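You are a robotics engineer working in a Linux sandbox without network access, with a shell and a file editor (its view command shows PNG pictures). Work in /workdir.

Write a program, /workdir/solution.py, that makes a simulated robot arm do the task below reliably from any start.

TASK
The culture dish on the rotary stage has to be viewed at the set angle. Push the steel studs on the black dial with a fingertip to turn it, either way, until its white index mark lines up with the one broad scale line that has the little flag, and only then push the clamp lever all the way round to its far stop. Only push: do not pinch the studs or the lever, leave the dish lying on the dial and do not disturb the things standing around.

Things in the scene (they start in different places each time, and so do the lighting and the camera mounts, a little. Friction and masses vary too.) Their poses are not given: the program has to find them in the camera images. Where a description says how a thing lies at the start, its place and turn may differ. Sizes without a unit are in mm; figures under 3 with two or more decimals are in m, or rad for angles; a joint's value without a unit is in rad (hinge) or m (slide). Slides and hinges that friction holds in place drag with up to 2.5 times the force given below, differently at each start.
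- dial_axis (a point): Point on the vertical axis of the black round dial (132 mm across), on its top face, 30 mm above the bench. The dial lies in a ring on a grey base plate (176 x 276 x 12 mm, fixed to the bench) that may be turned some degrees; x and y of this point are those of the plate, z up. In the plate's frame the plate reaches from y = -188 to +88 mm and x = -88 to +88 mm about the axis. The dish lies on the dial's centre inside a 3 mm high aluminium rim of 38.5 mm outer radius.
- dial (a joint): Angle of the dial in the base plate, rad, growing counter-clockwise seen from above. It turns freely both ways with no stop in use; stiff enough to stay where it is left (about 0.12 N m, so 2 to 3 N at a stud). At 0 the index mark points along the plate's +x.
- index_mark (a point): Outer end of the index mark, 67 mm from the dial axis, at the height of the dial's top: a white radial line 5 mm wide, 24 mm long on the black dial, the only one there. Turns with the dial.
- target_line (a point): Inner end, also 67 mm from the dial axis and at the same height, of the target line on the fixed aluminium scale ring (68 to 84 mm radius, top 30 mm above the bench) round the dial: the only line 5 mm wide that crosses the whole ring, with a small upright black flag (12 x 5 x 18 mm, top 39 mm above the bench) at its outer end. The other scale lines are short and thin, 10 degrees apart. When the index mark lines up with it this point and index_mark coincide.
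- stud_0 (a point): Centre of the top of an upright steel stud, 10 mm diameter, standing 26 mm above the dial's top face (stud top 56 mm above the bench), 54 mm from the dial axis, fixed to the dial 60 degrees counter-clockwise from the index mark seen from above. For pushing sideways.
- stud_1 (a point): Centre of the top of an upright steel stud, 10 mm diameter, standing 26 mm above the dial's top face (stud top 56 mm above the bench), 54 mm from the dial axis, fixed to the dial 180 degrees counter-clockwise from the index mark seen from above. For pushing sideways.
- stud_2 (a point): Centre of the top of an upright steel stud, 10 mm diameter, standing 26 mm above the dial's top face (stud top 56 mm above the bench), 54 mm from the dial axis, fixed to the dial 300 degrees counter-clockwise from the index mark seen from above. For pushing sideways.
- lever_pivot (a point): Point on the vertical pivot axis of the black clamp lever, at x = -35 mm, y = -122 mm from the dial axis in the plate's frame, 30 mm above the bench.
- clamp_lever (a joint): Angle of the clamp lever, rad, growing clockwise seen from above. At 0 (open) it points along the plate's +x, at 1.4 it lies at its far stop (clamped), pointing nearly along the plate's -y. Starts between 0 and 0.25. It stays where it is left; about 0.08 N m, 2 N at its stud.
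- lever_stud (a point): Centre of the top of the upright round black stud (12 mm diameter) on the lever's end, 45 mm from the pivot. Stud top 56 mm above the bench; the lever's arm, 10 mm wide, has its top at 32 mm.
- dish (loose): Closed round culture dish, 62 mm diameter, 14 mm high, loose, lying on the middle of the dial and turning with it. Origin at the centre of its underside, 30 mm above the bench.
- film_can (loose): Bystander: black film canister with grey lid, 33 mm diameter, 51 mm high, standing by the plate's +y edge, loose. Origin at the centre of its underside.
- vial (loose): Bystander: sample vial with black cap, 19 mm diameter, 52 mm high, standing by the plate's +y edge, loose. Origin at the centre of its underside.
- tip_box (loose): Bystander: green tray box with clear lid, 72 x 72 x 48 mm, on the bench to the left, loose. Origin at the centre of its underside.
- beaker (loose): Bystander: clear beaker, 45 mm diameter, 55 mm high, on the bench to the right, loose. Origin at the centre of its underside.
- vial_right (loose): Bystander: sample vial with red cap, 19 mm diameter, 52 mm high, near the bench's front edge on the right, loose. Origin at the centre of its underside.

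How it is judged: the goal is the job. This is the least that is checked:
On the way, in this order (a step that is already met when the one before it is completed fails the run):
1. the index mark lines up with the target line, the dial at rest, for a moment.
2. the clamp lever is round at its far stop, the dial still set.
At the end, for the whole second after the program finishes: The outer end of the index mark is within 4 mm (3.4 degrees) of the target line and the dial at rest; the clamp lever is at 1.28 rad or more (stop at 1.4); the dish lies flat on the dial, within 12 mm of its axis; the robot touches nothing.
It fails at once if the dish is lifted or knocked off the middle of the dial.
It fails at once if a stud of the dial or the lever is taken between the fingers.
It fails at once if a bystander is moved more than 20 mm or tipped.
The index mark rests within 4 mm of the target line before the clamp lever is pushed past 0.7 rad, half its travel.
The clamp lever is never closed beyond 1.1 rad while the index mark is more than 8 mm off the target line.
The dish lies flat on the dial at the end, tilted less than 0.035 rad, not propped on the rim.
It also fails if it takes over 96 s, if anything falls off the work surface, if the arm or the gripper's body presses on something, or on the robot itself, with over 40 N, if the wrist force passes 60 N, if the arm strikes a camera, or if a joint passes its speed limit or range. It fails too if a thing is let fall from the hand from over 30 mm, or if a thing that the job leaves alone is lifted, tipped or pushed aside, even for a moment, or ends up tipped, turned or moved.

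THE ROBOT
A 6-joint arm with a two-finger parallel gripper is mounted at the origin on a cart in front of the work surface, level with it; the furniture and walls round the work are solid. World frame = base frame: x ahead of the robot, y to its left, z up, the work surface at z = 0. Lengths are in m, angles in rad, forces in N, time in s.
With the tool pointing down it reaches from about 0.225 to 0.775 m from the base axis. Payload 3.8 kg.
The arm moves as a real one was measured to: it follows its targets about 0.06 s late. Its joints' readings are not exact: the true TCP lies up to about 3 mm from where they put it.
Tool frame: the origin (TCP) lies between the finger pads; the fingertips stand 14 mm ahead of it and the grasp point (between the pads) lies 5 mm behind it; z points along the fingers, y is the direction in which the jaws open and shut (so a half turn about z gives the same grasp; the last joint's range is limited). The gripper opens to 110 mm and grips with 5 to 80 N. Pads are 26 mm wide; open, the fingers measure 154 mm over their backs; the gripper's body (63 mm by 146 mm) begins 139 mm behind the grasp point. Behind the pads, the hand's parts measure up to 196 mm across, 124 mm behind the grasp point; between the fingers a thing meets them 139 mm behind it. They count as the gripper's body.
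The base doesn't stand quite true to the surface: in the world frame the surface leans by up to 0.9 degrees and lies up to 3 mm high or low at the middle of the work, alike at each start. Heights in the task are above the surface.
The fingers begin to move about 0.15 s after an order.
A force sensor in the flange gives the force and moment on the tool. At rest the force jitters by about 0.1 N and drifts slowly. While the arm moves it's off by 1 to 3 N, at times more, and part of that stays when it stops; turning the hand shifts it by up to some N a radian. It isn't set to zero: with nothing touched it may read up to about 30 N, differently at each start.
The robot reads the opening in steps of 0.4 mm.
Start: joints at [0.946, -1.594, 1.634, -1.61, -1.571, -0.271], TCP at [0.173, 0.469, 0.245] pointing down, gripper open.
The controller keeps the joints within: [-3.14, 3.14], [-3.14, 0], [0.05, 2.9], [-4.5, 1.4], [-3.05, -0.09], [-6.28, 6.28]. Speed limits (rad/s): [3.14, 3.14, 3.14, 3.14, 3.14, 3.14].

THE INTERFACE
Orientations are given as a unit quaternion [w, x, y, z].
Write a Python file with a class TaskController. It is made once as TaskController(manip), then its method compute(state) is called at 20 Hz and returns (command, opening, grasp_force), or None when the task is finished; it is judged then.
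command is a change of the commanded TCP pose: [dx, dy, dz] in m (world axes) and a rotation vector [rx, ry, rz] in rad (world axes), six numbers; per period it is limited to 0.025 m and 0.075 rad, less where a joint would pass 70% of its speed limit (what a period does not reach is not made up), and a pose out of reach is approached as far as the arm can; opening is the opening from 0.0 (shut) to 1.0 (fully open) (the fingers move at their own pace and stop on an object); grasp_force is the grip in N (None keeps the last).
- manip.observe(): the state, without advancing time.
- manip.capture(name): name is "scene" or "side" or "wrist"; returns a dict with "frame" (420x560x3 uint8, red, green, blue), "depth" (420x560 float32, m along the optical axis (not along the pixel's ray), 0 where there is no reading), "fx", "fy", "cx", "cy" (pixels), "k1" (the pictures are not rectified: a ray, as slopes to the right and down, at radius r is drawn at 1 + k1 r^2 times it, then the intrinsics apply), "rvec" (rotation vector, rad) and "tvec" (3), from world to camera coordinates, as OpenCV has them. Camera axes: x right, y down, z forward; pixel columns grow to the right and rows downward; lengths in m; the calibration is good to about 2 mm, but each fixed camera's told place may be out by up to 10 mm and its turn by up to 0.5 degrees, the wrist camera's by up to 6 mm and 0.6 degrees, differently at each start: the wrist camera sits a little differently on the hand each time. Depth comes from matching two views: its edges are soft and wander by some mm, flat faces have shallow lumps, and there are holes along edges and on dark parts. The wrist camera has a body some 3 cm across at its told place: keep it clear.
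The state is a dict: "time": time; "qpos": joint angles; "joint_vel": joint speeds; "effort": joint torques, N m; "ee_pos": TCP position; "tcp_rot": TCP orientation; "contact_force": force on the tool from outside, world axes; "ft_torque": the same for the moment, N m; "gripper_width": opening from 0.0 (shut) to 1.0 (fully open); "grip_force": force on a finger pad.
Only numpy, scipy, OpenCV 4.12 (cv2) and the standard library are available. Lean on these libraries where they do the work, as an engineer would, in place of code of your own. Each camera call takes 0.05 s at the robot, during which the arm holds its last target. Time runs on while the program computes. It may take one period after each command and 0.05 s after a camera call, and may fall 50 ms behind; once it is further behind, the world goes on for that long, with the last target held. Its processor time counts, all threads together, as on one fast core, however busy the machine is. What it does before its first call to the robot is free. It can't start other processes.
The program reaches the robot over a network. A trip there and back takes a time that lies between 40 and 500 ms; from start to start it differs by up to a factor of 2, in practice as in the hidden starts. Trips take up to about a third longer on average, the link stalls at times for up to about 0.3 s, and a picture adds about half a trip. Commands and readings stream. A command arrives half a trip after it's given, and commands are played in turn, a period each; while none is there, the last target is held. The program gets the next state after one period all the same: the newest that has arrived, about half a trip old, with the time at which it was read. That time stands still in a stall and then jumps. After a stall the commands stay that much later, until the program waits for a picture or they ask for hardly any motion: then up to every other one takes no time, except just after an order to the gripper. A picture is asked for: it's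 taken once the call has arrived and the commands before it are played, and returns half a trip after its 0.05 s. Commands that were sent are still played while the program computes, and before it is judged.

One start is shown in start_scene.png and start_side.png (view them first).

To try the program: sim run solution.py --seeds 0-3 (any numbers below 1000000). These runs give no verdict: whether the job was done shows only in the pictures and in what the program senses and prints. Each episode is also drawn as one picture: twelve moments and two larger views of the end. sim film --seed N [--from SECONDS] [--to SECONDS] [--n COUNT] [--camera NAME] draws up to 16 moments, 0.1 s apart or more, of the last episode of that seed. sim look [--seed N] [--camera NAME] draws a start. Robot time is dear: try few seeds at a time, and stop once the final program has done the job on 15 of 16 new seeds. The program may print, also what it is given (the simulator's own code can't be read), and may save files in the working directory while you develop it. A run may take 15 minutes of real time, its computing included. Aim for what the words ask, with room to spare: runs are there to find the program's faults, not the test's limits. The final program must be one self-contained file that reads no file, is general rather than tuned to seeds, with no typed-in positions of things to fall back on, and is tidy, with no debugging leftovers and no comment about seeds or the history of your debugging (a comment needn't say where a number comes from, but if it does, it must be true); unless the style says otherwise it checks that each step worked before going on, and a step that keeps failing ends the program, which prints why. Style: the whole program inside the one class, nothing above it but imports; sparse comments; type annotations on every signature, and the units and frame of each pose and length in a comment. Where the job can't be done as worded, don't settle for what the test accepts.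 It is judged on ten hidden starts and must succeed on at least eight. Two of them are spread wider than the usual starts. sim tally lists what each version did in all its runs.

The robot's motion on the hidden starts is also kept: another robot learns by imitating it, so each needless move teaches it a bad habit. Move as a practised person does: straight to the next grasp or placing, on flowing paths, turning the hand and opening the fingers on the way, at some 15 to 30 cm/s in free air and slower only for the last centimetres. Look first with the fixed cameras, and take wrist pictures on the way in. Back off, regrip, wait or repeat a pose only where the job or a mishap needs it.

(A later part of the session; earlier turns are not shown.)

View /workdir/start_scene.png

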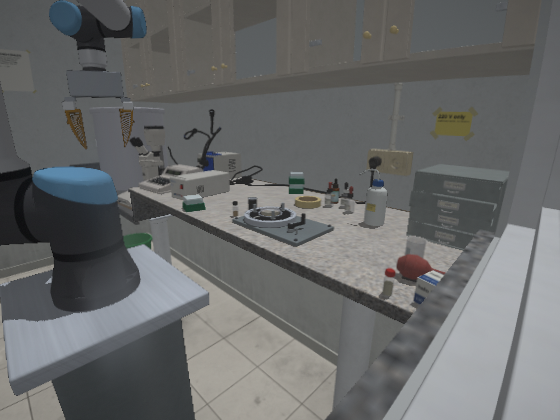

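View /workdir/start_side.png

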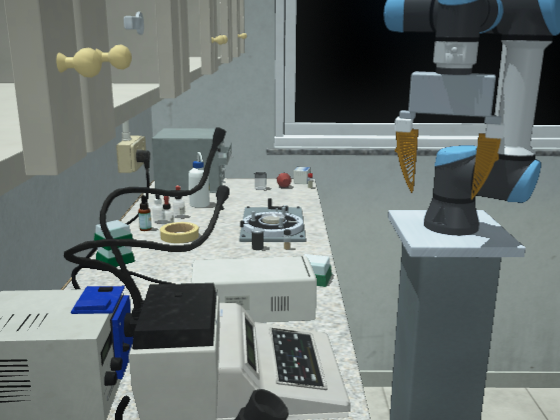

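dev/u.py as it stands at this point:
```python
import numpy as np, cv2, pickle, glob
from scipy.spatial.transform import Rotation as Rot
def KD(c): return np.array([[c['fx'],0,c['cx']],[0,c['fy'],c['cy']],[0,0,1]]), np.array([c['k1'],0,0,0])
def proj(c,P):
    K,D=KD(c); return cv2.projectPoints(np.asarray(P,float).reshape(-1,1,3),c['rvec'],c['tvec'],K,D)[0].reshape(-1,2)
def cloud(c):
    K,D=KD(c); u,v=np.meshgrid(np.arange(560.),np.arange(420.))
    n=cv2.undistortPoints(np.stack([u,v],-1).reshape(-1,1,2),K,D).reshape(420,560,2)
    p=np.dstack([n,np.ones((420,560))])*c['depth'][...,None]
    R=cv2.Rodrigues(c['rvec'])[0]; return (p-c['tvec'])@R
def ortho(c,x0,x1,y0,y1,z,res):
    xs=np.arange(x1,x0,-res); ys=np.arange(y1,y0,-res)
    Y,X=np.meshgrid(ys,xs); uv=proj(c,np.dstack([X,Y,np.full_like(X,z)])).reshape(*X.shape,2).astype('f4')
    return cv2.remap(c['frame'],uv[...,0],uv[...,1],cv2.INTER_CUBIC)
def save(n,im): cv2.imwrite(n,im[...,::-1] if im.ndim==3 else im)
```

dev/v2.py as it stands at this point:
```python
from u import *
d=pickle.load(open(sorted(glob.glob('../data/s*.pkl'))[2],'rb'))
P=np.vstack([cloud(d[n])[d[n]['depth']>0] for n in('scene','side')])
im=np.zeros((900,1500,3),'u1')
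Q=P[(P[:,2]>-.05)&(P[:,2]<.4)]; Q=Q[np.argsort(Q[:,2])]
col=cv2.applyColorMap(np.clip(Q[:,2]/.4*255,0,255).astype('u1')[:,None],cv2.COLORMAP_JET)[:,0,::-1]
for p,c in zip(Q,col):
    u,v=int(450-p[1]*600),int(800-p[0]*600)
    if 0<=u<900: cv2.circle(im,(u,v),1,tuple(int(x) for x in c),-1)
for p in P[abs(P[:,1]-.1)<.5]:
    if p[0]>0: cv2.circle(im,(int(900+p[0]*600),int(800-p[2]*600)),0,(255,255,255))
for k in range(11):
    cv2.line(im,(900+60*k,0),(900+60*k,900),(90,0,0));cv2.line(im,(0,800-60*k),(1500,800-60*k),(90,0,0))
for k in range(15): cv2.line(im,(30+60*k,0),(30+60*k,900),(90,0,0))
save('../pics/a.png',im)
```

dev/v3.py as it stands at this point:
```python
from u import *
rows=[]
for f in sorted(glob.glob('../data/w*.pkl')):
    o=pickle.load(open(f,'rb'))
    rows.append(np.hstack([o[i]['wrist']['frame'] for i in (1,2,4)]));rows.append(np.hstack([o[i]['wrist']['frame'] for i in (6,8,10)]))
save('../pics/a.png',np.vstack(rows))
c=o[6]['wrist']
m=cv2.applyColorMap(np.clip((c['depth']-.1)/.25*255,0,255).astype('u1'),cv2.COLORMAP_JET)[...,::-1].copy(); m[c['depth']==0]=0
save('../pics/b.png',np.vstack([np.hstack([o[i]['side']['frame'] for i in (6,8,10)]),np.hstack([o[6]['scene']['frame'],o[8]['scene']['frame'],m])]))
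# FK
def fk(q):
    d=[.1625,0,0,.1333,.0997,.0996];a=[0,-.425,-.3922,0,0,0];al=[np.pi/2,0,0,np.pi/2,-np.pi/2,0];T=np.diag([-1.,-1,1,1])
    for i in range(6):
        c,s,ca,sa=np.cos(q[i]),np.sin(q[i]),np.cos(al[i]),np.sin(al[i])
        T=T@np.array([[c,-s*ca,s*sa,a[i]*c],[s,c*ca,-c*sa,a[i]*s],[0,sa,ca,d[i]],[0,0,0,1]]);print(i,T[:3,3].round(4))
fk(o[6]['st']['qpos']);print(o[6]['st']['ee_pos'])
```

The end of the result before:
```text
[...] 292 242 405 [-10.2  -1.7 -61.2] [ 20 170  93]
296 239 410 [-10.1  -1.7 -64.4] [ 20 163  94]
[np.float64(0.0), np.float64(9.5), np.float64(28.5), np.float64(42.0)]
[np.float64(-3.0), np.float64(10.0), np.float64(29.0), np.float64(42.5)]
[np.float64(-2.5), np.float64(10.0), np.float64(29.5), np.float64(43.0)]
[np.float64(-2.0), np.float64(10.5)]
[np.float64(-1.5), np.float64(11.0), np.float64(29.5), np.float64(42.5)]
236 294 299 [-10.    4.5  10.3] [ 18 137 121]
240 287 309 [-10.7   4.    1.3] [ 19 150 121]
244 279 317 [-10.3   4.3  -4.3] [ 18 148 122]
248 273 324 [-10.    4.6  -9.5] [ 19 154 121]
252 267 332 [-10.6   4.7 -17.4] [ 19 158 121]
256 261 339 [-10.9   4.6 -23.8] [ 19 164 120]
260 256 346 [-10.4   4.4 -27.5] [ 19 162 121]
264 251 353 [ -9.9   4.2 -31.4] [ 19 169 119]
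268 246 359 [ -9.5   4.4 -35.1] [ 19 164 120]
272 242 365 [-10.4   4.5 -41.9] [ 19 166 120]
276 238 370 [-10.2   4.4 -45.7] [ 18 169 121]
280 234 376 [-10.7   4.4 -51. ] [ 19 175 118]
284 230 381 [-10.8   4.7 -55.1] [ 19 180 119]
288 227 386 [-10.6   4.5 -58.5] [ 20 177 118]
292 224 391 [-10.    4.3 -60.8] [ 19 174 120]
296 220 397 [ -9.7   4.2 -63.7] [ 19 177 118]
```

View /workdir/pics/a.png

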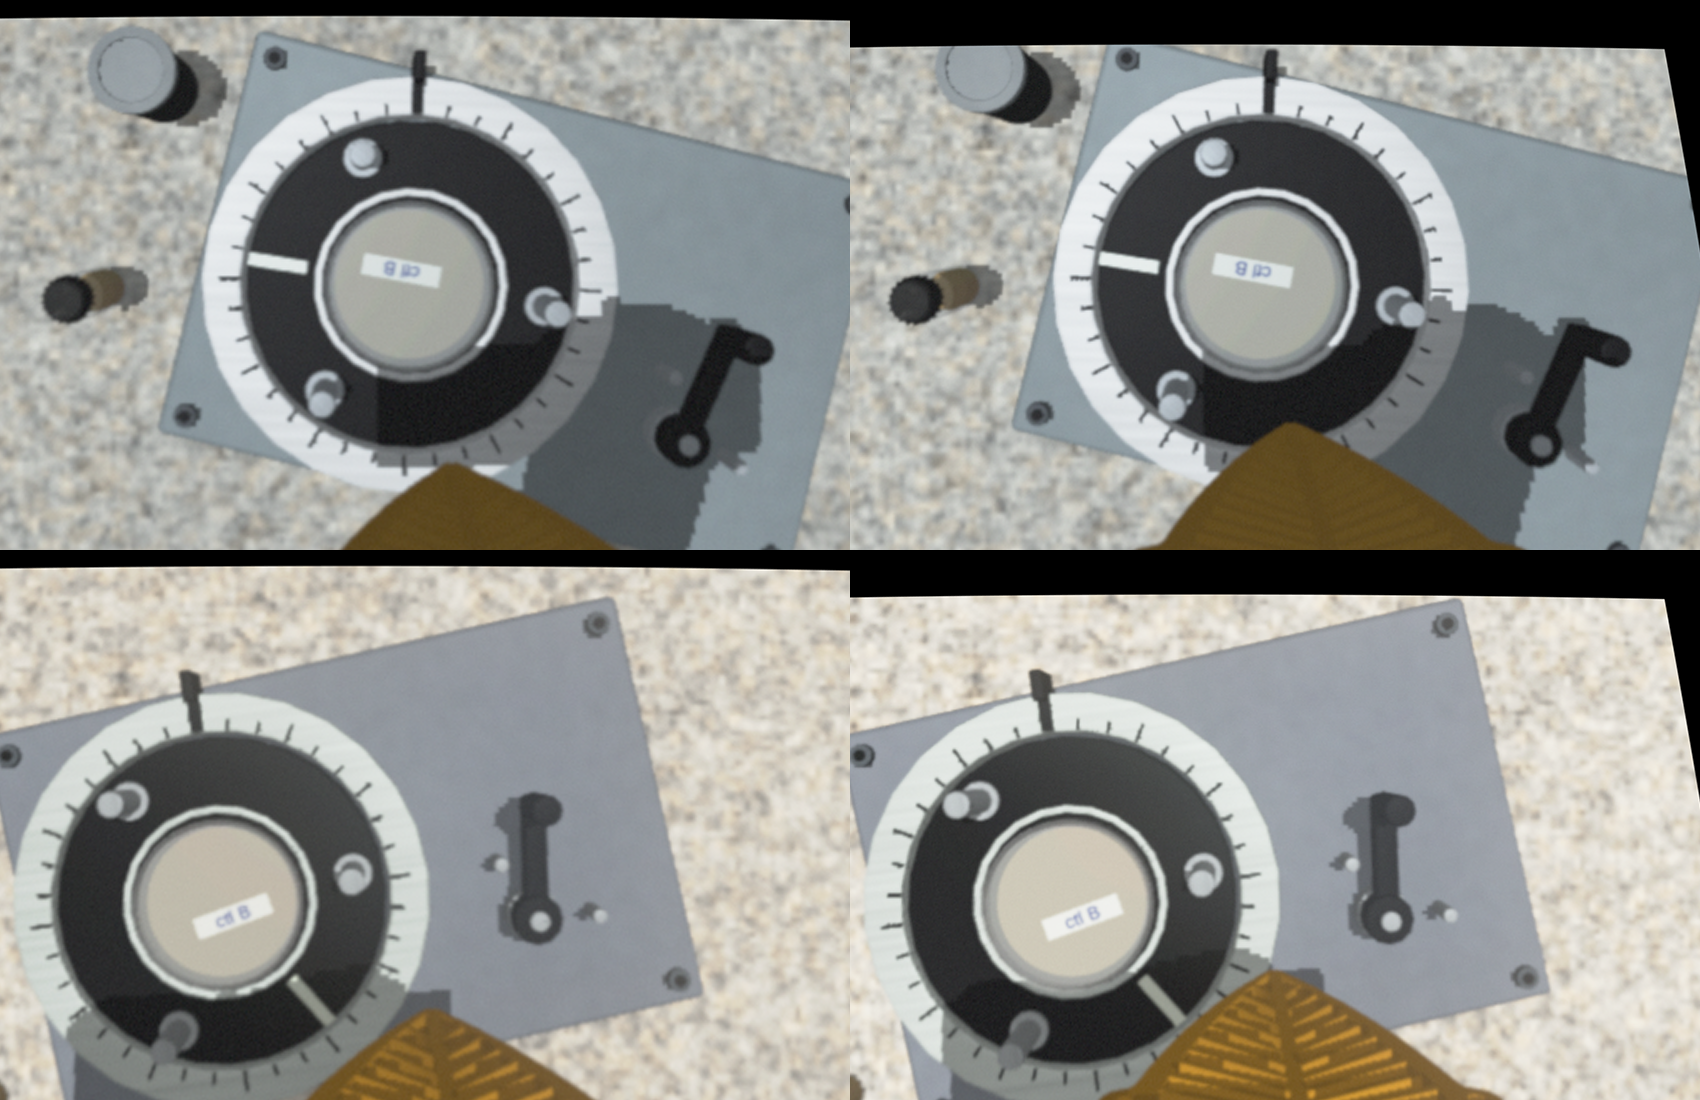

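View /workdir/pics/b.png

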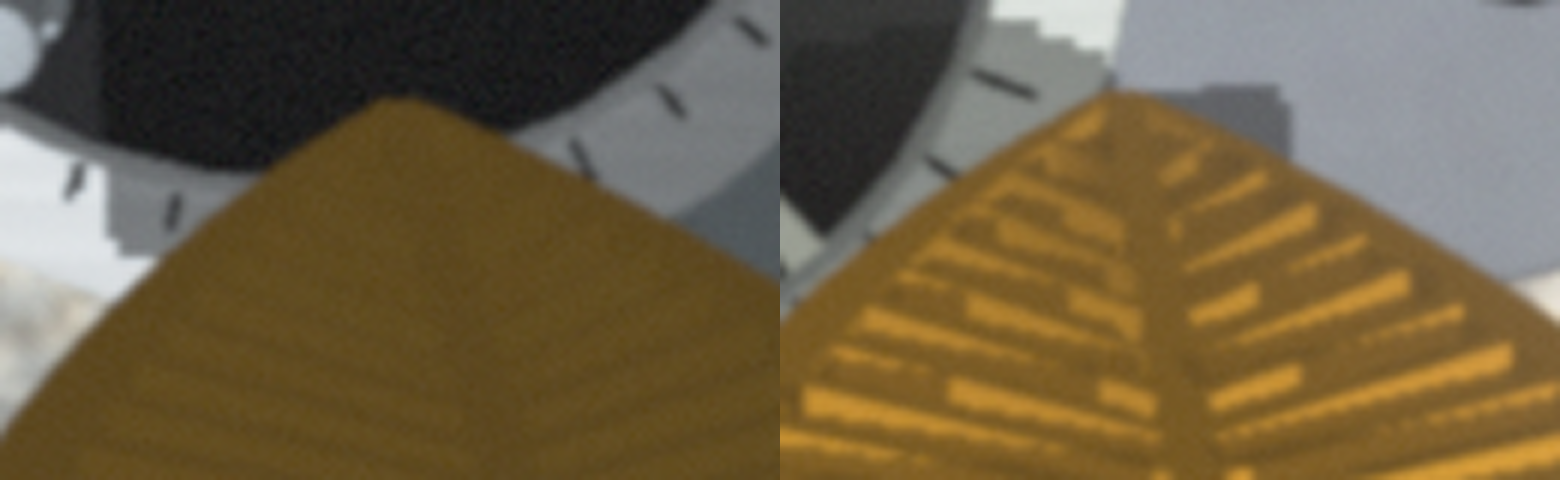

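```bash
cd /workdir; cat > solution.py <<'E'
from typing import Any, Generator, Optional

import cv2
import numpy as np
from scipy import ndimage, optimize
from scipy.spatial.transform import Rotation


class TaskController:
    """Sets the dial, then closes the clamp lever, pushing with the back of the shut fingers.

    Lengths are in m, angles in rad, forces in N. Points are in the world frame, and angles
    run counter-clockwise from world +x, unless a comment says otherwise. The tool always
    points down, so a pose is [x, y, z, yaw] of the TCP, yaw being the direction of tool +x.
    While pushing, tool +x points away from the hinge, which puts the wrist camera over it.
    """

    Command = tuple[np.ndarray, float, float]
    Steps = Generator[Command, None, Any]
    Leg = tuple[np.ndarray, float]  # pose to reach, speed in m/s

    # Stage: heights in m above the bench, radii in m from the part's own axis.
    DIAL_TOP = 0.030
    STUD_TOP = 0.056
    DIAL_STUD_ORBIT = 0.054
    DIAL_STUD_RADIUS = 0.005
    DIAL_STUD_ANGLES = np.radians([60.0, 180.0, 300.0])  # from the index mark
    LEVER_PIVOT = np.array([-0.035, -0.122])  # m from the dial axis, plate frame
    LEVER_STUD_ORBIT = 0.045
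    LEVER_STUD_RADIUS = 0.006
    LEVER_TRAVEL = 1.4  # rad clockwise from the plate's +x

    # Shut fingers, m in the tool frame.
    FINGER_HALF_WIDTH = 0.013  # along x
    FINGER_HALF_THICKNESS = 0.007  # along y, where the top of a stud meets them

    # TCP heights in m above the dial's top; the fingertips are 0.014 m lower.
    PUSH_HEIGHT = 0.026
    HOP_HEIGHT = 0.054
    SURVEY_HEIGHT = 0.160

    SURVEY_YAW = np.radians(190.0)
    APPROACH_GAP = 0.009  # m between finger and stud on the way down
    WRIST_FREE_X = 0.55  # world x of the TCP, m, beyond which the wrist nears the wall cabinets

    PERIOD = 0.05  # s
    FREE_SPEED, NEAR_SPEED, PUSH_SPEED, CREEP_SPEED = 0.28, 0.12, 0.07, 0.015  # m/s
    TURN_RATE = 1.35  # rad/s
    BUMP_FORCE = 25.0
    STOP_FORCE = 9.0

    DIAL_TOLERANCE = np.radians(1.2)
    LEVER_TOLERANCE = 0.05

    def __init__(self, manip: Any) -> None:
        self.manip = manip
        self.state: dict = {}
        self.pose = np.zeros(4)  # as last commanded
        self.mount_shift = np.zeros(3)  # m, wrist camera frame, added to its tvec
        self.axis = np.zeros(3)  # dial axis on the dial's top
        self.index = self.target = 0.0  # directions of the two marks from the axis
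        self.pivot = np.zeros(3)  # lever pivot at the height of the dial's top
        self.plate_yaw = 0.0
        self.lever = 0.0  # rad clockwise from the plate's +x
        self.back_off = np.zeros(4)  # change of pose that frees the finger from its stud
        self.steps = self._job()

    def compute(self, state: dict) -> Optional[Command]:
        self.state = state
        return next(self.steps, None)

    # ---------------------------------------------------------------- the job

    def _job(self) -> Steps:
        tool = self._tool_rotation()
        yaw = np.arctan2(tool[1, 0], tool[0, 0]) % (2 * np.pi)
        self.pose = np.append(self.state["ee_pos"], yaw)
        try:
            self.axis = self._locate_stage()
            yield from self._survey()
            yield from self._set_dial()
            yield from self._close_lever()
        except RuntimeError as reason:
            print(f"Giving up: {reason}")
        yield from self._move(self._lift_legs(), np.inf)

    def _survey(self) -> Steps:
        """Reads the dial and the lever from above."""
        for _ in range(3):
            place = self.axis[:2] + self.DIAL_STUD_ORBIT * self._heading(self.SURVEY_YAW)[:2]
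            above = np.r_[place, self.axis[2] + self.SURVEY_HEIGHT, self.SURVEY_YAW]
            yield from self._travel(self._lift_legs() + [(above, self.FREE_SPEED)])
            view = self._capture("wrist")
            if self._calibrate_on_fingers(view) and self._read_dial(view) and self._find_lever(view):
                return
        raise RuntimeError("the wrist camera cannot make out the fingers, the dial and the lever")

    def _set_dial(self) -> Steps:
        """Pushes a stud to just short of the target, looks, and pushes the measured rest."""
        centre, angle, sense = self.axis, 0.0, 0.0  # of the push under way; sense 0 if none
        for _ in range(8):
            error = self._wrap(self.target - self.index)
            if abs(error) < self.DIAL_TOLERANCE:
                return
            if 0 < sense * error < 0.25:
                legs = self._dial_arc(centre, angle, angle + error, sense, 2 * self.CREEP_SPEED)
                angle += error
            else:
                start, turn = self._choose_push(error)
                centre, sense = self.axis, np.sign(turn)
                angle = start + turn - sense * min(0.07, abs(turn) / 2)
                arc = self._dial_arc(centre, start, angle, sense, self.PUSH_SPEED)
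                legs = self._approach_legs(arc[0][0], sense) + arc
            yield from self._travel(legs)
            self._note_contact(sense)
            if not self._read_dial(self._capture("wrist")):
                sense = 0.0
                yield from self._survey()
        raise RuntimeError("the index mark does not come to rest on the target line")

    def _close_lever(self) -> Steps:
        """Sweeps the lever round and creeps the last millimetres until the stop is felt."""
        for _ in range(3):
            stop = self.plate_yaw - self.LEVER_TRAVEL
            start = self._nearest(self.plate_yaw - self.lever, self.pose[3])
            stop = self._nearest(stop, start)
            slow = min(start, stop + 0.08)
            skew = np.clip(self.pose[3] - start, -0.4, 0.4)
            sweep = self._lever_arc(start, slow, skew, self.PUSH_SPEED)
            creep = self._lever_arc(slow, stop - 0.05, 0.0, self.CREEP_SPEED)
            yield from self._move(self._approach_legs(sweep[0][0], -1.0) + sweep + creep, self.STOP_FORCE)
            self._note_contact(-1.0)
            if not self._read_lever(self._capture("wrist")):
                yield from self._survey()
            if self.lever > self.LEVER_TRAVEL - self.LEVER_TOLERANCE:
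                return
        raise RuntimeError("the clamp lever does not reach its far stop")

    # ---------------------------------------------------------------- paths

    def _choose_push(self, error: float) -> tuple[float, float]:
        """Direction of the stud, and the signed turn, that ask least of the wrist."""
        options = []
        for turn in (error, error - np.sign(error) * 2 * np.pi):
            for stud in self.index + self.DIAL_STUD_ANGLES:
                start = self._nearest(stud, self.pose[3])
                end = start + turn
                to_lever = abs(self._wrap(self.plate_yaw - self.lever - end))
                reach = self.axis[0] + self.DIAL_STUD_ORBIT * np.cos(np.linspace(start, end, 20))
                crowding = max(0.0, reach.max() - self.WRIST_FREE_X)
                options.append((abs(start - self.pose[3]) + 2 * abs(turn) + to_lever + 100 * crowding,
                                start, turn))
        return min(options)[1:]

    def _pushing_pose(self, stud: np.ndarray, stud_radius: float, yaw: float, sense: float) -> np.ndarray:
        """Pose with a finger's back on the stud; sense is +1 to push counter-clockwise."""
        behind = -sense * (stud_radius + self.FINGER_HALF_THICKNESS) * self._heading(yaw + np.pi / 2)
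        return np.append(stud + behind + [0.0, 0.0, self.PUSH_HEIGHT], yaw)

    def _dial_arc(self, centre: np.ndarray, start: float, end: float, sense: float, speed: float) -> list[Leg]:
        angles = np.linspace(start, end, 40)
        studs = centre + self.DIAL_STUD_ORBIT * self._heading(angles)
        return [(self._pushing_pose(stud, self.DIAL_STUD_RADIUS, angle, sense), speed)
                for stud, angle in zip(studs, angles)]

    def _lever_arc(self, start: float, end: float, skew: float, speed: float) -> list[Leg]:
        """The hand starts turned by skew from the lever and ends square to it."""
        studs = self.pivot + self.LEVER_STUD_ORBIT * self._heading(np.linspace(start, end, 20))
        return [(self._pushing_pose(stud, self.LEVER_STUD_RADIUS, yaw, -1.0), speed)
                for stud, yaw in zip(studs, np.linspace(start + skew, end, 20))]

    def _gap(self, yaw: float, sense: float, length: float) -> np.ndarray:
        """Change of pose that moves a pushing finger back from its stud."""
        return np.append(-sense * length * self._heading(yaw + np.pi / 2), 0.0)

    def _note_contact(self, sense: float) -> None:
        self.back_off = self._gap(self.pose[3], sense, 0.005)

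    def _approach_legs(self, contact: np.ndarray, sense: float) -> list[Leg]:
        beside = contact + self._gap(contact[3], sense, self.APPROACH_GAP)
        above = beside + [0.0, 0.0, self.HOP_HEIGHT - self.PUSH_HEIGHT, 0.0]
        return self._lift_legs() + [(above, self.FREE_SPEED), (beside, self.NEAR_SPEED)]

    def _lift_legs(self) -> list[Leg]:
        """Off the stud and up, if the fingers are down among the studs."""
        height = self.axis[2] + self.HOP_HEIGHT
        if self.pose[2] >= height:
            return []
        free = self.pose + self.back_off
        return [(free + [0.0, 0.0, 0.003, 0.0], self.PUSH_SPEED),
                (np.r_[free[:2], height, free[3]], self.NEAR_SPEED)]

    def _travel(self, legs: list[Leg]) -> Steps:
        if not (yield from self._move(legs, self.BUMP_FORCE)):
            raise RuntimeError("the hand met an unexpected resistance")

    def _move(self, legs: list[Leg], force_limit: float) -> Steps:
        """Runs the legs as one blended motion; returns False if the force limit cut it short."""
        if not legs:
            return True
        poses = np.array([self.pose] + [pose for pose, _ in legs])
        changes = np.diff(poses, axis=0)
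        durations = np.maximum(np.linalg.norm(changes[:, :3], axis=1) / [speed for _, speed in legs],
                               np.abs(changes[:, 3]) / self.TURN_RATE)
        times = np.r_[0.0, np.cumsum(durations)]
        ticks = np.linspace(0.0, times[-1], int(times[-1] / self.PERIOD) + 2)
        window = np.hanning(9)[1:-1]
        increments = np.column_stack([np.convolve(np.diff(np.interp(ticks, times, part)), window / window.sum())
                                      for part in poses.T])
        unloaded = np.array(self.state["contact_force"])
        for step in increments:
            if np.linalg.norm(self.state["contact_force"] - unloaded) > force_limit:
                return False
            self.pose = self.pose + step
            yield np.r_[step[:3], 0.0, 0.0, step[3]], 0.0, 40.0
        return True

    # ---------------------------------------------------------------- seeing

    def _locate_stage(self) -> np.ndarray:
        """Rough dial axis from the scene camera: a ring-sized plateau with low surroundings."""
        cell = 0.005
        x, y = np.meshgrid(np.arange(0.2, 0.85, cell), np.arange(-0.5, 0.5, cell), indexing="ij")
        radius = cell * np.hypot(*np.mgrid[-24:25, -24:25])
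        disc, moat = radius < 0.080, (radius > 0.095) & (radius < 0.120)
        for _ in range(3):
            view = self._capture("scene")
            cloud = self._cloud(view)
            near = (np.abs(cloud[..., 2]) < 0.03) & (cloud[..., 0] > x.min()) & (np.abs(cloud[..., 1]) < y.max())
            bench = self._fit_plane(cloud[near][::10])
            heights = cloud[..., 2] - cloud[..., :2] @ bench[:2] - bench[2]
            level = np.dstack([x, y, bench[0] * x + bench[1] * y + bench[2] + self.DIAL_TOP])
            height = self._sample(view, heights, level)
            plateau = ((height > 0.022) & (height < 0.050)).astype(np.float32)
            low = (height < 0.022).astype(np.float32)
            score = cv2.filter2D(plateau, -1, disc / disc.sum()) * cv2.filter2D(low, -1, moat / moat.sum())
            best = np.unravel_index(score.argmax(), score.shape)
            if score[best] > 0.3:
                return np.array([x[best], y[best], self.DIAL_TOP])
        raise RuntimeError("the scene camera does not show the rotary stage")

    def _calibrate_on_fingers(self, view: dict) -> bool:
        """Corrects the wrist camera's place so that the fingers are seen where they are."""
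        tool = self._tool_rotation()
        points = (self._cloud(view)[view["fingers"]] - self.pose[:3]) @ tool  # tool frame
        points = points[(points[:, 2] > -0.06) & (points[:, 2] < -0.01)]
        if len(points) < 500:
            return False
        offset = np.array([np.median(points[:, 0]) + self.FINGER_HALF_WIDTH, np.median(points[:, 1]), 0.0])
        if np.linalg.norm(offset) > 0.015:
            return False
        shift = view["rotation"] @ tool @ offset
        self.mount_shift = self.mount_shift + shift
        view["tvec"] = view["tvec"] + shift
        return True

    def _read_dial(self, view: dict) -> bool:
        """Updates the axis and the directions of both marks."""
        cloud = self._cloud(view)[::3, ::3].reshape(-1, 3) - self.axis
        face = cloud[(np.hypot(cloud[:, 0], cloud[:, 1]) < 0.085) & (np.abs(cloud[:, 2]) < 0.010), 2]
        if len(face) < 200:
            return False
        centre = self._fit_dial_edge(view, self._match_dial(view, self.axis + [0.0, 0.0, np.median(face)]))
        if centre is None:
            return False
        self.axis = centre
        index = self._find_line(view, np.linspace(0.046, 0.064, 10), 1.0)
        target = self._find_line(view, np.linspace(0.070, 0.081, 10), -1.0)
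        if index is None or target is None:
            return False
        self.index, self.target = index, target
        return True

    def _match_dial(self, view: dict, guess: np.ndarray) -> np.ndarray:
        """Centre of the best match for a dark annulus inside a bright one."""
        cell = 0.002
        grid = cell * np.mgrid[-70:71, -70:71]
        points = guess + np.dstack([*grid, np.zeros_like(grid[0])])
        image = self._sample(view, view["shade"], points)
        image = np.nan_to_num(image - np.nanmean(image))
        radius = np.hypot(*grid)[28:-28, 28:-28]
        dark, bright = (radius > 0.042) & (radius < 0.065), (radius > 0.069) & (radius < 0.083)
        template = (bright / bright.sum() - dark / dark.sum()).astype(np.float32)
        column, row = cv2.minMaxLoc(cv2.matchTemplate(image, template, cv2.TM_CCORR))[3]
        return points[row + 42, column + 42]

    def _fit_dial_edge(self, view: dict, centre: np.ndarray) -> Optional[np.ndarray]:
        """Refines the centre with a circle through the edge between dial and ring."""
        rays = self._heading(np.radians(np.arange(0.0, 360.0, 2.0)))
        radii = np.linspace(0.061, 0.073, 25)
        for _ in range(2):
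            profile = np.exp(self._sample(view, view["shade"], centre + rays[:, None] * radii[:, None]))
            dark, bright = profile[:, :3].mean(1, keepdims=True), profile[:, -3:].mean(1, keepdims=True)
            clear = (bright > 1.8 * dark).ravel() & np.isfinite(profile).all(1)
            if clear.sum() < 60:
                return None
            share = np.clip((profile - dark)[clear] / (bright - dark)[clear], 0.0, 1.0).mean(1)
            edge = radii[-1] - share * np.ptp(radii)
            terms = np.column_stack([rays[clear, :2], np.ones(clear.sum())])
            fit = self._robust_solve(terms, edge, 0.0003)
            centre = centre + [fit[0], fit[1], 0.0]
        return centre if np.median(np.abs(terms @ fit - edge)) < 0.0007 else None

    def _find_line(self, view: dict, radii: np.ndarray, polarity: float) -> Optional[float]:
        """Direction of the 5 mm wide radial line, bright (+1) or dark (-1), that spans the radii."""
        angles = np.radians(np.arange(0.0, 360.0, 0.5))
        across = np.array([-0.0045, -0.001, 0.001, 0.0045])
        values = polarity * self._sample_strips(view, angles, radii, across)
        ridge = np.nan_to_num(values[..., 1:3].min(-1) - values[..., [0, 3]].max(-1))
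        score = np.percentile(ridge, 30, axis=1)
        if score.max() < 0.3:
            return None
        angle = angles[score.argmax()]

        # Per radius, the line's middle lies halfway between its rising and its falling edge.
        across = np.linspace(-0.005, 0.005, 101)
        values = polarity * np.exp(self._sample_strips(view, np.array([angle]), radii, across)[0])
        seen = np.isfinite(values).all(1)
        slope = ndimage.gaussian_filter1d(values[seen], 5, axis=1, order=1)
        middle = (across[slope[:, :50].argmax(1)] + across[50 + slope[:, 50:].argmin(1)]) / 2
        return float(angle + np.median(middle / radii[seen]))

    def _sample_strips(self, view: dict, angles: np.ndarray, radii: np.ndarray, across: np.ndarray) -> np.ndarray:
        """Shade in the dial's plane, indexed by [angle, radius, sideways offset]."""
        along = self._heading(angles)[:, None, None] * radii[:, None, None]
        sideways = self._heading(angles + np.pi / 2)[:, None, None] * across[:, None]
        return self._sample(view, view["shade"], self.axis + along + sideways)

    def _find_lever(self, view: dict) -> bool:
        """Searches the plate's turn, which places the pivot, together with the lever's angle."""
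        yaws, levers = np.meshgrid(np.radians(np.arange(-50.0, 50.0)), np.arange(-0.05, 1.5, 0.06))
        score = self._lever_contrast(view, self._pivot_at(yaws), yaws - levers, 0.0025)
        best = np.unravel_index(score.argmax(), score.shape)
        fit = self._fit_lever(view, self._pivot_at(yaws[best]), yaws[best] - levers[best])
        if fit is None:
            return False
        offset = fit[0] - self.axis
        self.plate_yaw = self._wrap(np.arctan2(offset[1], offset[0]) - np.arctan2(*self.LEVER_PIVOT[::-1]))
        self.pivot = self._pivot_at(self.plate_yaw)
        self.lever = self.plate_yaw - fit[1]
        return True

    def _read_lever(self, view: dict) -> bool:
        """Updates the lever's angle about the known pivot."""
        directions = self.plate_yaw - np.arange(-0.05, 1.55, 0.03)
        score = self._lever_contrast(view, self.pivot, directions, 0.0025)
        fit = self._fit_lever(view, self.pivot, directions[score.argmax()])
        if fit is None:
            return False
        self.pivot, self.lever = fit[0], self.plate_yaw - fit[1]
        return True

    def _fit_lever(self, view: dict, pivot: np.ndarray, direction: float) -> Optional[tuple[np.ndarray, float]]:
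        """Refines the lever's pivot and direction on its outline."""
        def changed(change: np.ndarray) -> tuple[np.ndarray, float]:  # change in m along x, y and the stud's path
            return pivot + [change[0], change[1], 0.0], direction + change[2] / self.LEVER_STUD_ORBIT

        def mismatch(change: np.ndarray) -> float:
            return -float(self._lever_contrast(view, *changed(change), 0.001))

        simplex = 0.0015 * np.vstack([np.zeros(3), np.eye(3)])
        fit = optimize.minimize(mismatch, simplex[0], method="Nelder-Mead",
                                options={"initial_simplex": simplex, "xatol": 5e-5, "fatol": 1e-3})
        return changed(fit.x) if fit.fun < -0.2 else None

    def _lever_contrast(self, view: dict, pivot: np.ndarray, direction: Any, margin: float) -> np.ndarray:
        """Mean step in shade across the outline of the lever's arm and hub, for each placing."""
        # Outline and its outward normals as x + iy in the lever's frame, m.
        hub = np.exp(1j * np.radians(np.arange(60.0, 301.0, 20.0)))
        arm = np.linspace(0.013, 0.037, 9)
        outline = np.r_[0.010 * hub, arm + 0.005j, arm - 0.005j]
        normals = np.r_[hub, np.full(9, 1j), np.full(9, -1j)]
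        turn = np.exp(1j * np.asarray(direction))[..., None]
        shades = []
        for side in (margin, -margin):
            flat = turn * (outline + side * normals)
            points = pivot[..., None, :] + np.stack([flat.real, flat.imag, np.zeros(flat.shape)], axis=-1)
            shades.append(self._sample(view, view["shade"], points))
        return np.nan_to_num(shades[0] - shades[1]).mean(-1)

    def _pivot_at(self, plate_yaw: Any) -> np.ndarray:
        return (self.axis + self.LEVER_PIVOT[0] * self._heading(plate_yaw)
                + self.LEVER_PIVOT[1] * self._heading(plate_yaw + np.pi / 2))

    # ---------------------------------------------------------------- cameras and geometry

    def _capture(self, name: str) -> dict:
        """A picture, with its log brightness as "shade" (NaN on the orange fingers)."""
        view = dict(self.manip.capture(name))
        self.state = self.manip.observe()
        view["rotation"] = Rotation.from_rotvec(view["rvec"]).as_matrix()
        if name == "wrist":
            view["tvec"] = view["tvec"] + self.mount_shift
            orange = cv2.inRange(cv2.cvtColor(view["frame"], cv2.COLOR_RGB2HSV), (10, 120, 35), (30, 255, 255))
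            view["fingers"] = cv2.morphologyEx(orange, cv2.MORPH_OPEN, np.ones((3, 3), np.uint8)) > 0
            grey = cv2.cvtColor(view["frame"], cv2.COLOR_RGB2GRAY).astype(np.float32)
            view["shade"] = np.log(cv2.GaussianBlur(grey, (0, 0), 0.6) + 10)
            view["shade"][view["fingers"]] = np.nan
        return view

    @staticmethod
    def _cloud(view: dict) -> np.ndarray:
        """World point of each pixel, NaN where there is no depth."""
        rows, columns = np.indices(view["depth"].shape)
        drawn = np.dstack([(columns - view["cx"]) / view["fx"], (rows - view["cy"]) / view["fy"]])
        squared, stretch = (drawn ** 2).sum(-1), 1.0
        for _ in range(4):
            stretch = 1 + view["k1"] * squared / stretch ** 2
        depth = np.where(view["depth"] > 0, view["depth"], np.nan)
        points = np.dstack([drawn * (depth / stretch)[..., None], depth])
        return (points - view["tvec"]) @ view["rotation"]

    @staticmethod
    def _sample(view: dict, image: np.ndarray, points: np.ndarray) -> np.ndarray:
        """Values of the image where the world points are drawn, NaN outside it."""
        camera = points @ view["rotation"].T + view["tvec"]
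        right, down = camera[..., 0] / camera[..., 2], camera[..., 1] / camera[..., 2]
        stretch = 1 + view["k1"] * (right ** 2 + down ** 2)
        pixels = [view["cy"] + view["fy"] * stretch * down, view["cx"] + view["fx"] * stretch * right]
        return ndimage.map_coordinates(image, pixels, order=1, cval=np.nan)

    def _fit_plane(self, points: np.ndarray) -> np.ndarray:
        """[a, b, c] of the plane z = a x + b y + c that most points lie on."""
        return self._robust_solve(np.column_stack([points[:, :2], np.ones(len(points))]), points[:, 2], 0.002)

    @staticmethod
    def _robust_solve(terms: np.ndarray, values: np.ndarray, noise: float) -> np.ndarray:
        start = np.linalg.lstsq(terms, values, rcond=None)[0]
        return optimize.least_squares(lambda x: terms @ x - values, start, jac=lambda _: terms.copy(),
                                      loss="cauchy", f_scale=noise, gtol=1e-12).x

    def _tool_rotation(self) -> np.ndarray:
        return Rotation.from_quat(self.state["tcp_rot"], scalar_first=True).as_matrix()

    @staticmethod
    def _heading(angle: Any) -> np.ndarray:
        """Horizontal unit vector(s) at the angle(s)."""
        return np.stack([np.cos(angle), np.sin(angle), np.zeros_like(angle)], axis=-1)

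    @staticmethod
    def _wrap(angle: float) -> float:
        return (angle + np.pi) % (2 * np.pi) - np.pi

    def _nearest(self, angle: float, reference: float) -> float:
        """The angle, give or take whole turns, closest to the reference."""
        return reference + self._wrap(angle - reference)
E
cat > dev/off.py <<'E'
from u import *
import sys,time; sys.path.insert(0,'..')
from solution import TaskController as T
np.set_printoptions(precision=4,suppress=True)
class M:
    def capture(s,n): return s.d[n]
    def observe(s): return s.d['st']
for f in sorted(glob.glob('../data/s*.pkl')):
    m=M();m.d=pickle.load(open(f,'rb'));c=T(m);t=time.time();print(f,c._locate_stage(),time.time()-t)
for f in sorted(glob.glob('../data/w*.pkl')):
    o=pickle.load(open(f,'rb'));m=M();m.d=o[0];c=T(m);c.axis=a=c._locate_stage();print(f,a)
    for i in (2,4,6,8,10):
        m.d=o[i];c.pose=np.r_[o[i]['st']['ee_pos'],0];t=time.time();v=c._capture('wrist');c.axis=a
        r=c._calibrate_on_fingers(v),c._read_dial(v),c._find_lever(v)
        print(i,r,c.mount_shift,c.axis,np.degrees([c.index,c.target,c.plate_yaw]),round(c.lever,3),c._read_lever(v),round(c.lever,3),c.pivot,round(time.time()-t,3))
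E
cd dev; OMP_NUM_THREADS=1 python3 off.py
```

```text
../data/s0_35437.pkl [ 0.505 -0.04   0.03 ] 0.10968208312988281
../data/s1_36287.pkl [0.49  0.005 0.03 ] 0.07291507720947266
../data/s2_35979.pkl [0.585 0.495 0.03 ] 0.06920695304870605
../data/s2_36710.pkl [0.47  0.075 0.03 ] 0.053641557693481445
../data/s4_35738.pkl [0.48  0.085 0.03 ] 0.052127838134765625
../data/s5_36276.pkl [ 0.505 -0.02   0.03 ] 0.05309915542602539
../data/w_35979.pkl [0.585 0.495 0.03 ]
2 (True, False, False) [0.0014 0.0038 0.0009] [0.585 0.495 0.03 ] [0. 0. 0.] 0.0 False 0.0 [0. 0. 0.] 0.128
4 (True, False, False) [0.0013 0.0038 0.0009] [0.585 0.495 0.03 ] [0. 0. 0.] 0.0 False 0.0 [0. 0. 0.] 0.095
6 (True, False, False) [0.0016 0.0039 0.0009] [0.585 0.495 0.03 ] [0. 0. 0.] 0.0 False 0.0 [0. 0. 0.] 0.103
8 (True, False, False) [0.0012 0.0038 0.0009] [0.585 0.495 0.03 ] [0. 0. 0.] 0.0 False 0.0 [0. 0. 0.] 0.099
10 (True, False, False) [0.0015 0.0039 0.001 ] [0.585 0.495 0.03 ] [0. 0. 0.] 0.0 False 0.0 [0. 0. 0.] 0.098
../data/w_36710.pkl [0.47  0.075 0.03 ]
2 (True, True, True) [-0.0043  0.0032  0.0008] [0.4727 0.0771 0.0288] [221.7704   8.1555  12.4828] 0.159 True 0.161 [ 0.4649 -0.0493  0.0288] 0.122
4 (True, True, True) [-0.0039  0.0033  0.0008] [0.4741 0.0776 0.0294] [221.1318   8.343   12.2249] 0.18 True 0.18 [ 0.4658 -0.0484  0.0294] 0.117
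6 (True, True, True) [-0.0044  0.0033  0.0008] [0.4742 0.0769 0.0295] [221.1539   8.343   12.3173] 0.167 True 0.166 [ 0.466  -0.0494  0.0295] 0.102
8 (True, False, True) [-0.0042  0.0032  0.0008] [0.47  0.075 0.03 ] [221.1539   8.343   14.2698] 0.227 True 0.226 [ 0.4662 -0.0506  0.03  ] 0.091
10 (True, True, False) [-0.0042  0.0032  0.0008] [0.4725 0.0777 0.0295] [222.2572   8.0188  14.2698] 0.226 False 0.226 [ 0.4662 -0.0506  0.03  ] 0.125
```

```bash
cd /workdir; python3 - <<'E'
s=open('solution.py').read()
a=s.index('    def _locate_stage');b=s.index('    def _calibrate_on_fingers')
s=s[:a]+'''    def _locate_stage(self) -> np.ndarray:
        """Rough dial axis from the scene camera: a ring-sized plateau with low surroundings."""
        cell = 0.005
        edges = np.arange(0.2, 0.9, cell), np.arange(-0.6, 0.6, cell)  # world x and y within reach
        radius = cell * np.hypot(*np.mgrid[-24:25, -24:25])
        disc, moat = radius < 0.080, (radius > 0.095) & (radius < 0.120)
        kernel = disc / disc.sum() - moat / moat.sum()

        def footprint(points: np.ndarray) -> np.ndarray:
            counts = np.histogram2d(points[:, 0], points[:, 1], edges)[0]
            return ndimage.binary_closing(counts > 0, np.ones((3, 3))).astype(float)

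        for _ in range(3):
            cloud = self._cloud(self._capture("scene")).reshape(-1, 3)
            cloud = cloud[(cloud[:, 0] > edges[0][0]) & (np.abs(cloud[:, 1]) < edges[1][-1])]
            bench = self._fit_plane(cloud[np.abs(cloud[:, 2]) < 0.03][::10])
            height = cloud[:, 2] - cloud[:, :2] @ bench[:2] - bench[2]
            plateau = footprint(cloud[(height > 0.021) & (height < 0.050)])
            tall = footprint(cloud[(height > 0.065) & (height < 0.200)])
            score = cv2.filter2D(plateau, -1, kernel) - cv2.filter2D(tall, -1, disc / disc.sum())
            row, column = np.unravel_index(score.argmax(), score.shape)
            if score[row, column] > 0.35:
                return np.array([edges[0][row] + cell / 2, edges[1][column] + cell / 2, self.DIAL_TOP])
        raise RuntimeError("the scene camera does not show the rotary stage")

'''+s[b:]
open('solution.py','w').write(s)
E
cd dev; cat > sc.py <<'E'
from u import *
import sys
src=open('../solution.py').read().replace("            if score[row, column] >","            self.dbg=(score,plateau,row,column)\n            if score[row, column] >")
g={};exec(src,g);T=g['TaskController']
class M:
    def capture(s,n): return s.d[n]
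    def observe(s): return s.d['st']
ims=[]
for f in sorted(glob.glob('../data/s*.pkl')):
    m=M();m.d=pickle.load(open(f,'rb'));c=T(m);a=c._locate_stage();s,p,r,k=c.dbg;s2=s.copy();cv2.circle(s2,(int(k),int(r)),20,0,-1);print(a,s.max(),s2.max());ims.append(np.vstack([p,np.clip(s,0,1)])*255)
save('../pics/a.png',np.hstack(ims).astype('u1'))
E
python3 sc.py; OMP_NUM_THREADS=1 python3 off.py | tail -12
```

View /workdir/pics/a.png

```text
[ 0.5075 -0.0425  0.03  ] 0.7526844739959492 0.3354159501700485
[0.4925 0.0175 0.03  ] 0.723436126714815 0.3129810080629753
[ 0.5025 -0.0025  0.03  ] 0.7236329244525961 0.2718177996866521
[0.4725 0.0775 0.03  ] 0.6977740838396573 0.33840804004738423
[0.4825 0.0875 0.03  ] 0.8112193817111849 0.4045091520501359
[ 0.5125 -0.0125  0.03  ] 0.7522048989262103 0.39087278841377204
../data/w_35979.pkl [ 0.5025 -0.0025  0.03  ]
2 (True, True, True) [0.0014 0.0038 0.0009] [0.5006 0.0087 0.0294] [ 81.5786 356.9033 -14.102 ] 0.109 True 0.11 [ 0.4366 -0.1017  0.0294] 0.154
4 (True, True, True) [0.0013 0.0038 0.0009] [0.5012 0.0082 0.0302] [ 81.5521 357.114  -14.0046] 0.158 True 0.159 [ 0.4377 -0.1016  0.0302] 0.146
6 (True, True, True) [0.0016 0.0039 0.0009] [0.5012 0.0079 0.0302] [ 81.4744 357.0811 -13.9374] 0.126 True 0.127 [ 0.4377 -0.1024  0.0302] 0.137
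8 (True, False, True) [0.0012 0.0038 0.0009] [0.5006 0.0046 0.0307] [ 81.4744 357.0811 -14.0182] 0.179 True 0.179 [ 0.4378 -0.1041  0.0307] 0.12
10 (True, True, False) [0.0015 0.0039 0.001 ] [0.4988 0.0084 0.0305] [ 80.1222 356.8071 -14.0182] 0.179 False 0.179 [ 0.4378 -0.1041  0.0307] 0.124
../data/w_36710.pkl [0.4725 0.0775 0.03  ]
2 (True, True, True) [-0.0043  0.0032  0.0008] [0.4727 0.0771 0.0287] [221.7619   8.1555  12.4713] 0.16 True 0.16 [ 0.4649 -0.0492  0.0287] 0.105
4 (True, True, True) [-0.0039  0.0033  0.0008] [0.4741 0.0776 0.0293] [221.1318   8.343   12.2357] 0.181 True 0.181 [ 0.4658 -0.0484  0.0293] 0.1
6 (True, True, True) [-0.0044  0.0033  0.0008] [0.4741 0.0768 0.0295] [221.1539   8.3783  12.3277] 0.168 True 0.167 [ 0.466  -0.0494  0.0295] 0.108
8 (True, False, True) [-0.0042  0.0032  0.0008] [0.4725 0.0775 0.03  ] [221.1539   8.3783  13.2181] 0.208 True 0.208 [ 0.4662 -0.0506  0.03  ] 0.091
10 (True, True, False) [-0.0042  0.0032  0.0008] [0.4725 0.0777 0.0295] [222.2439   7.9987  13.2181] 0.208 False 0.208 [ 0.4662 -0.0506  0.03  ] 0.104
```

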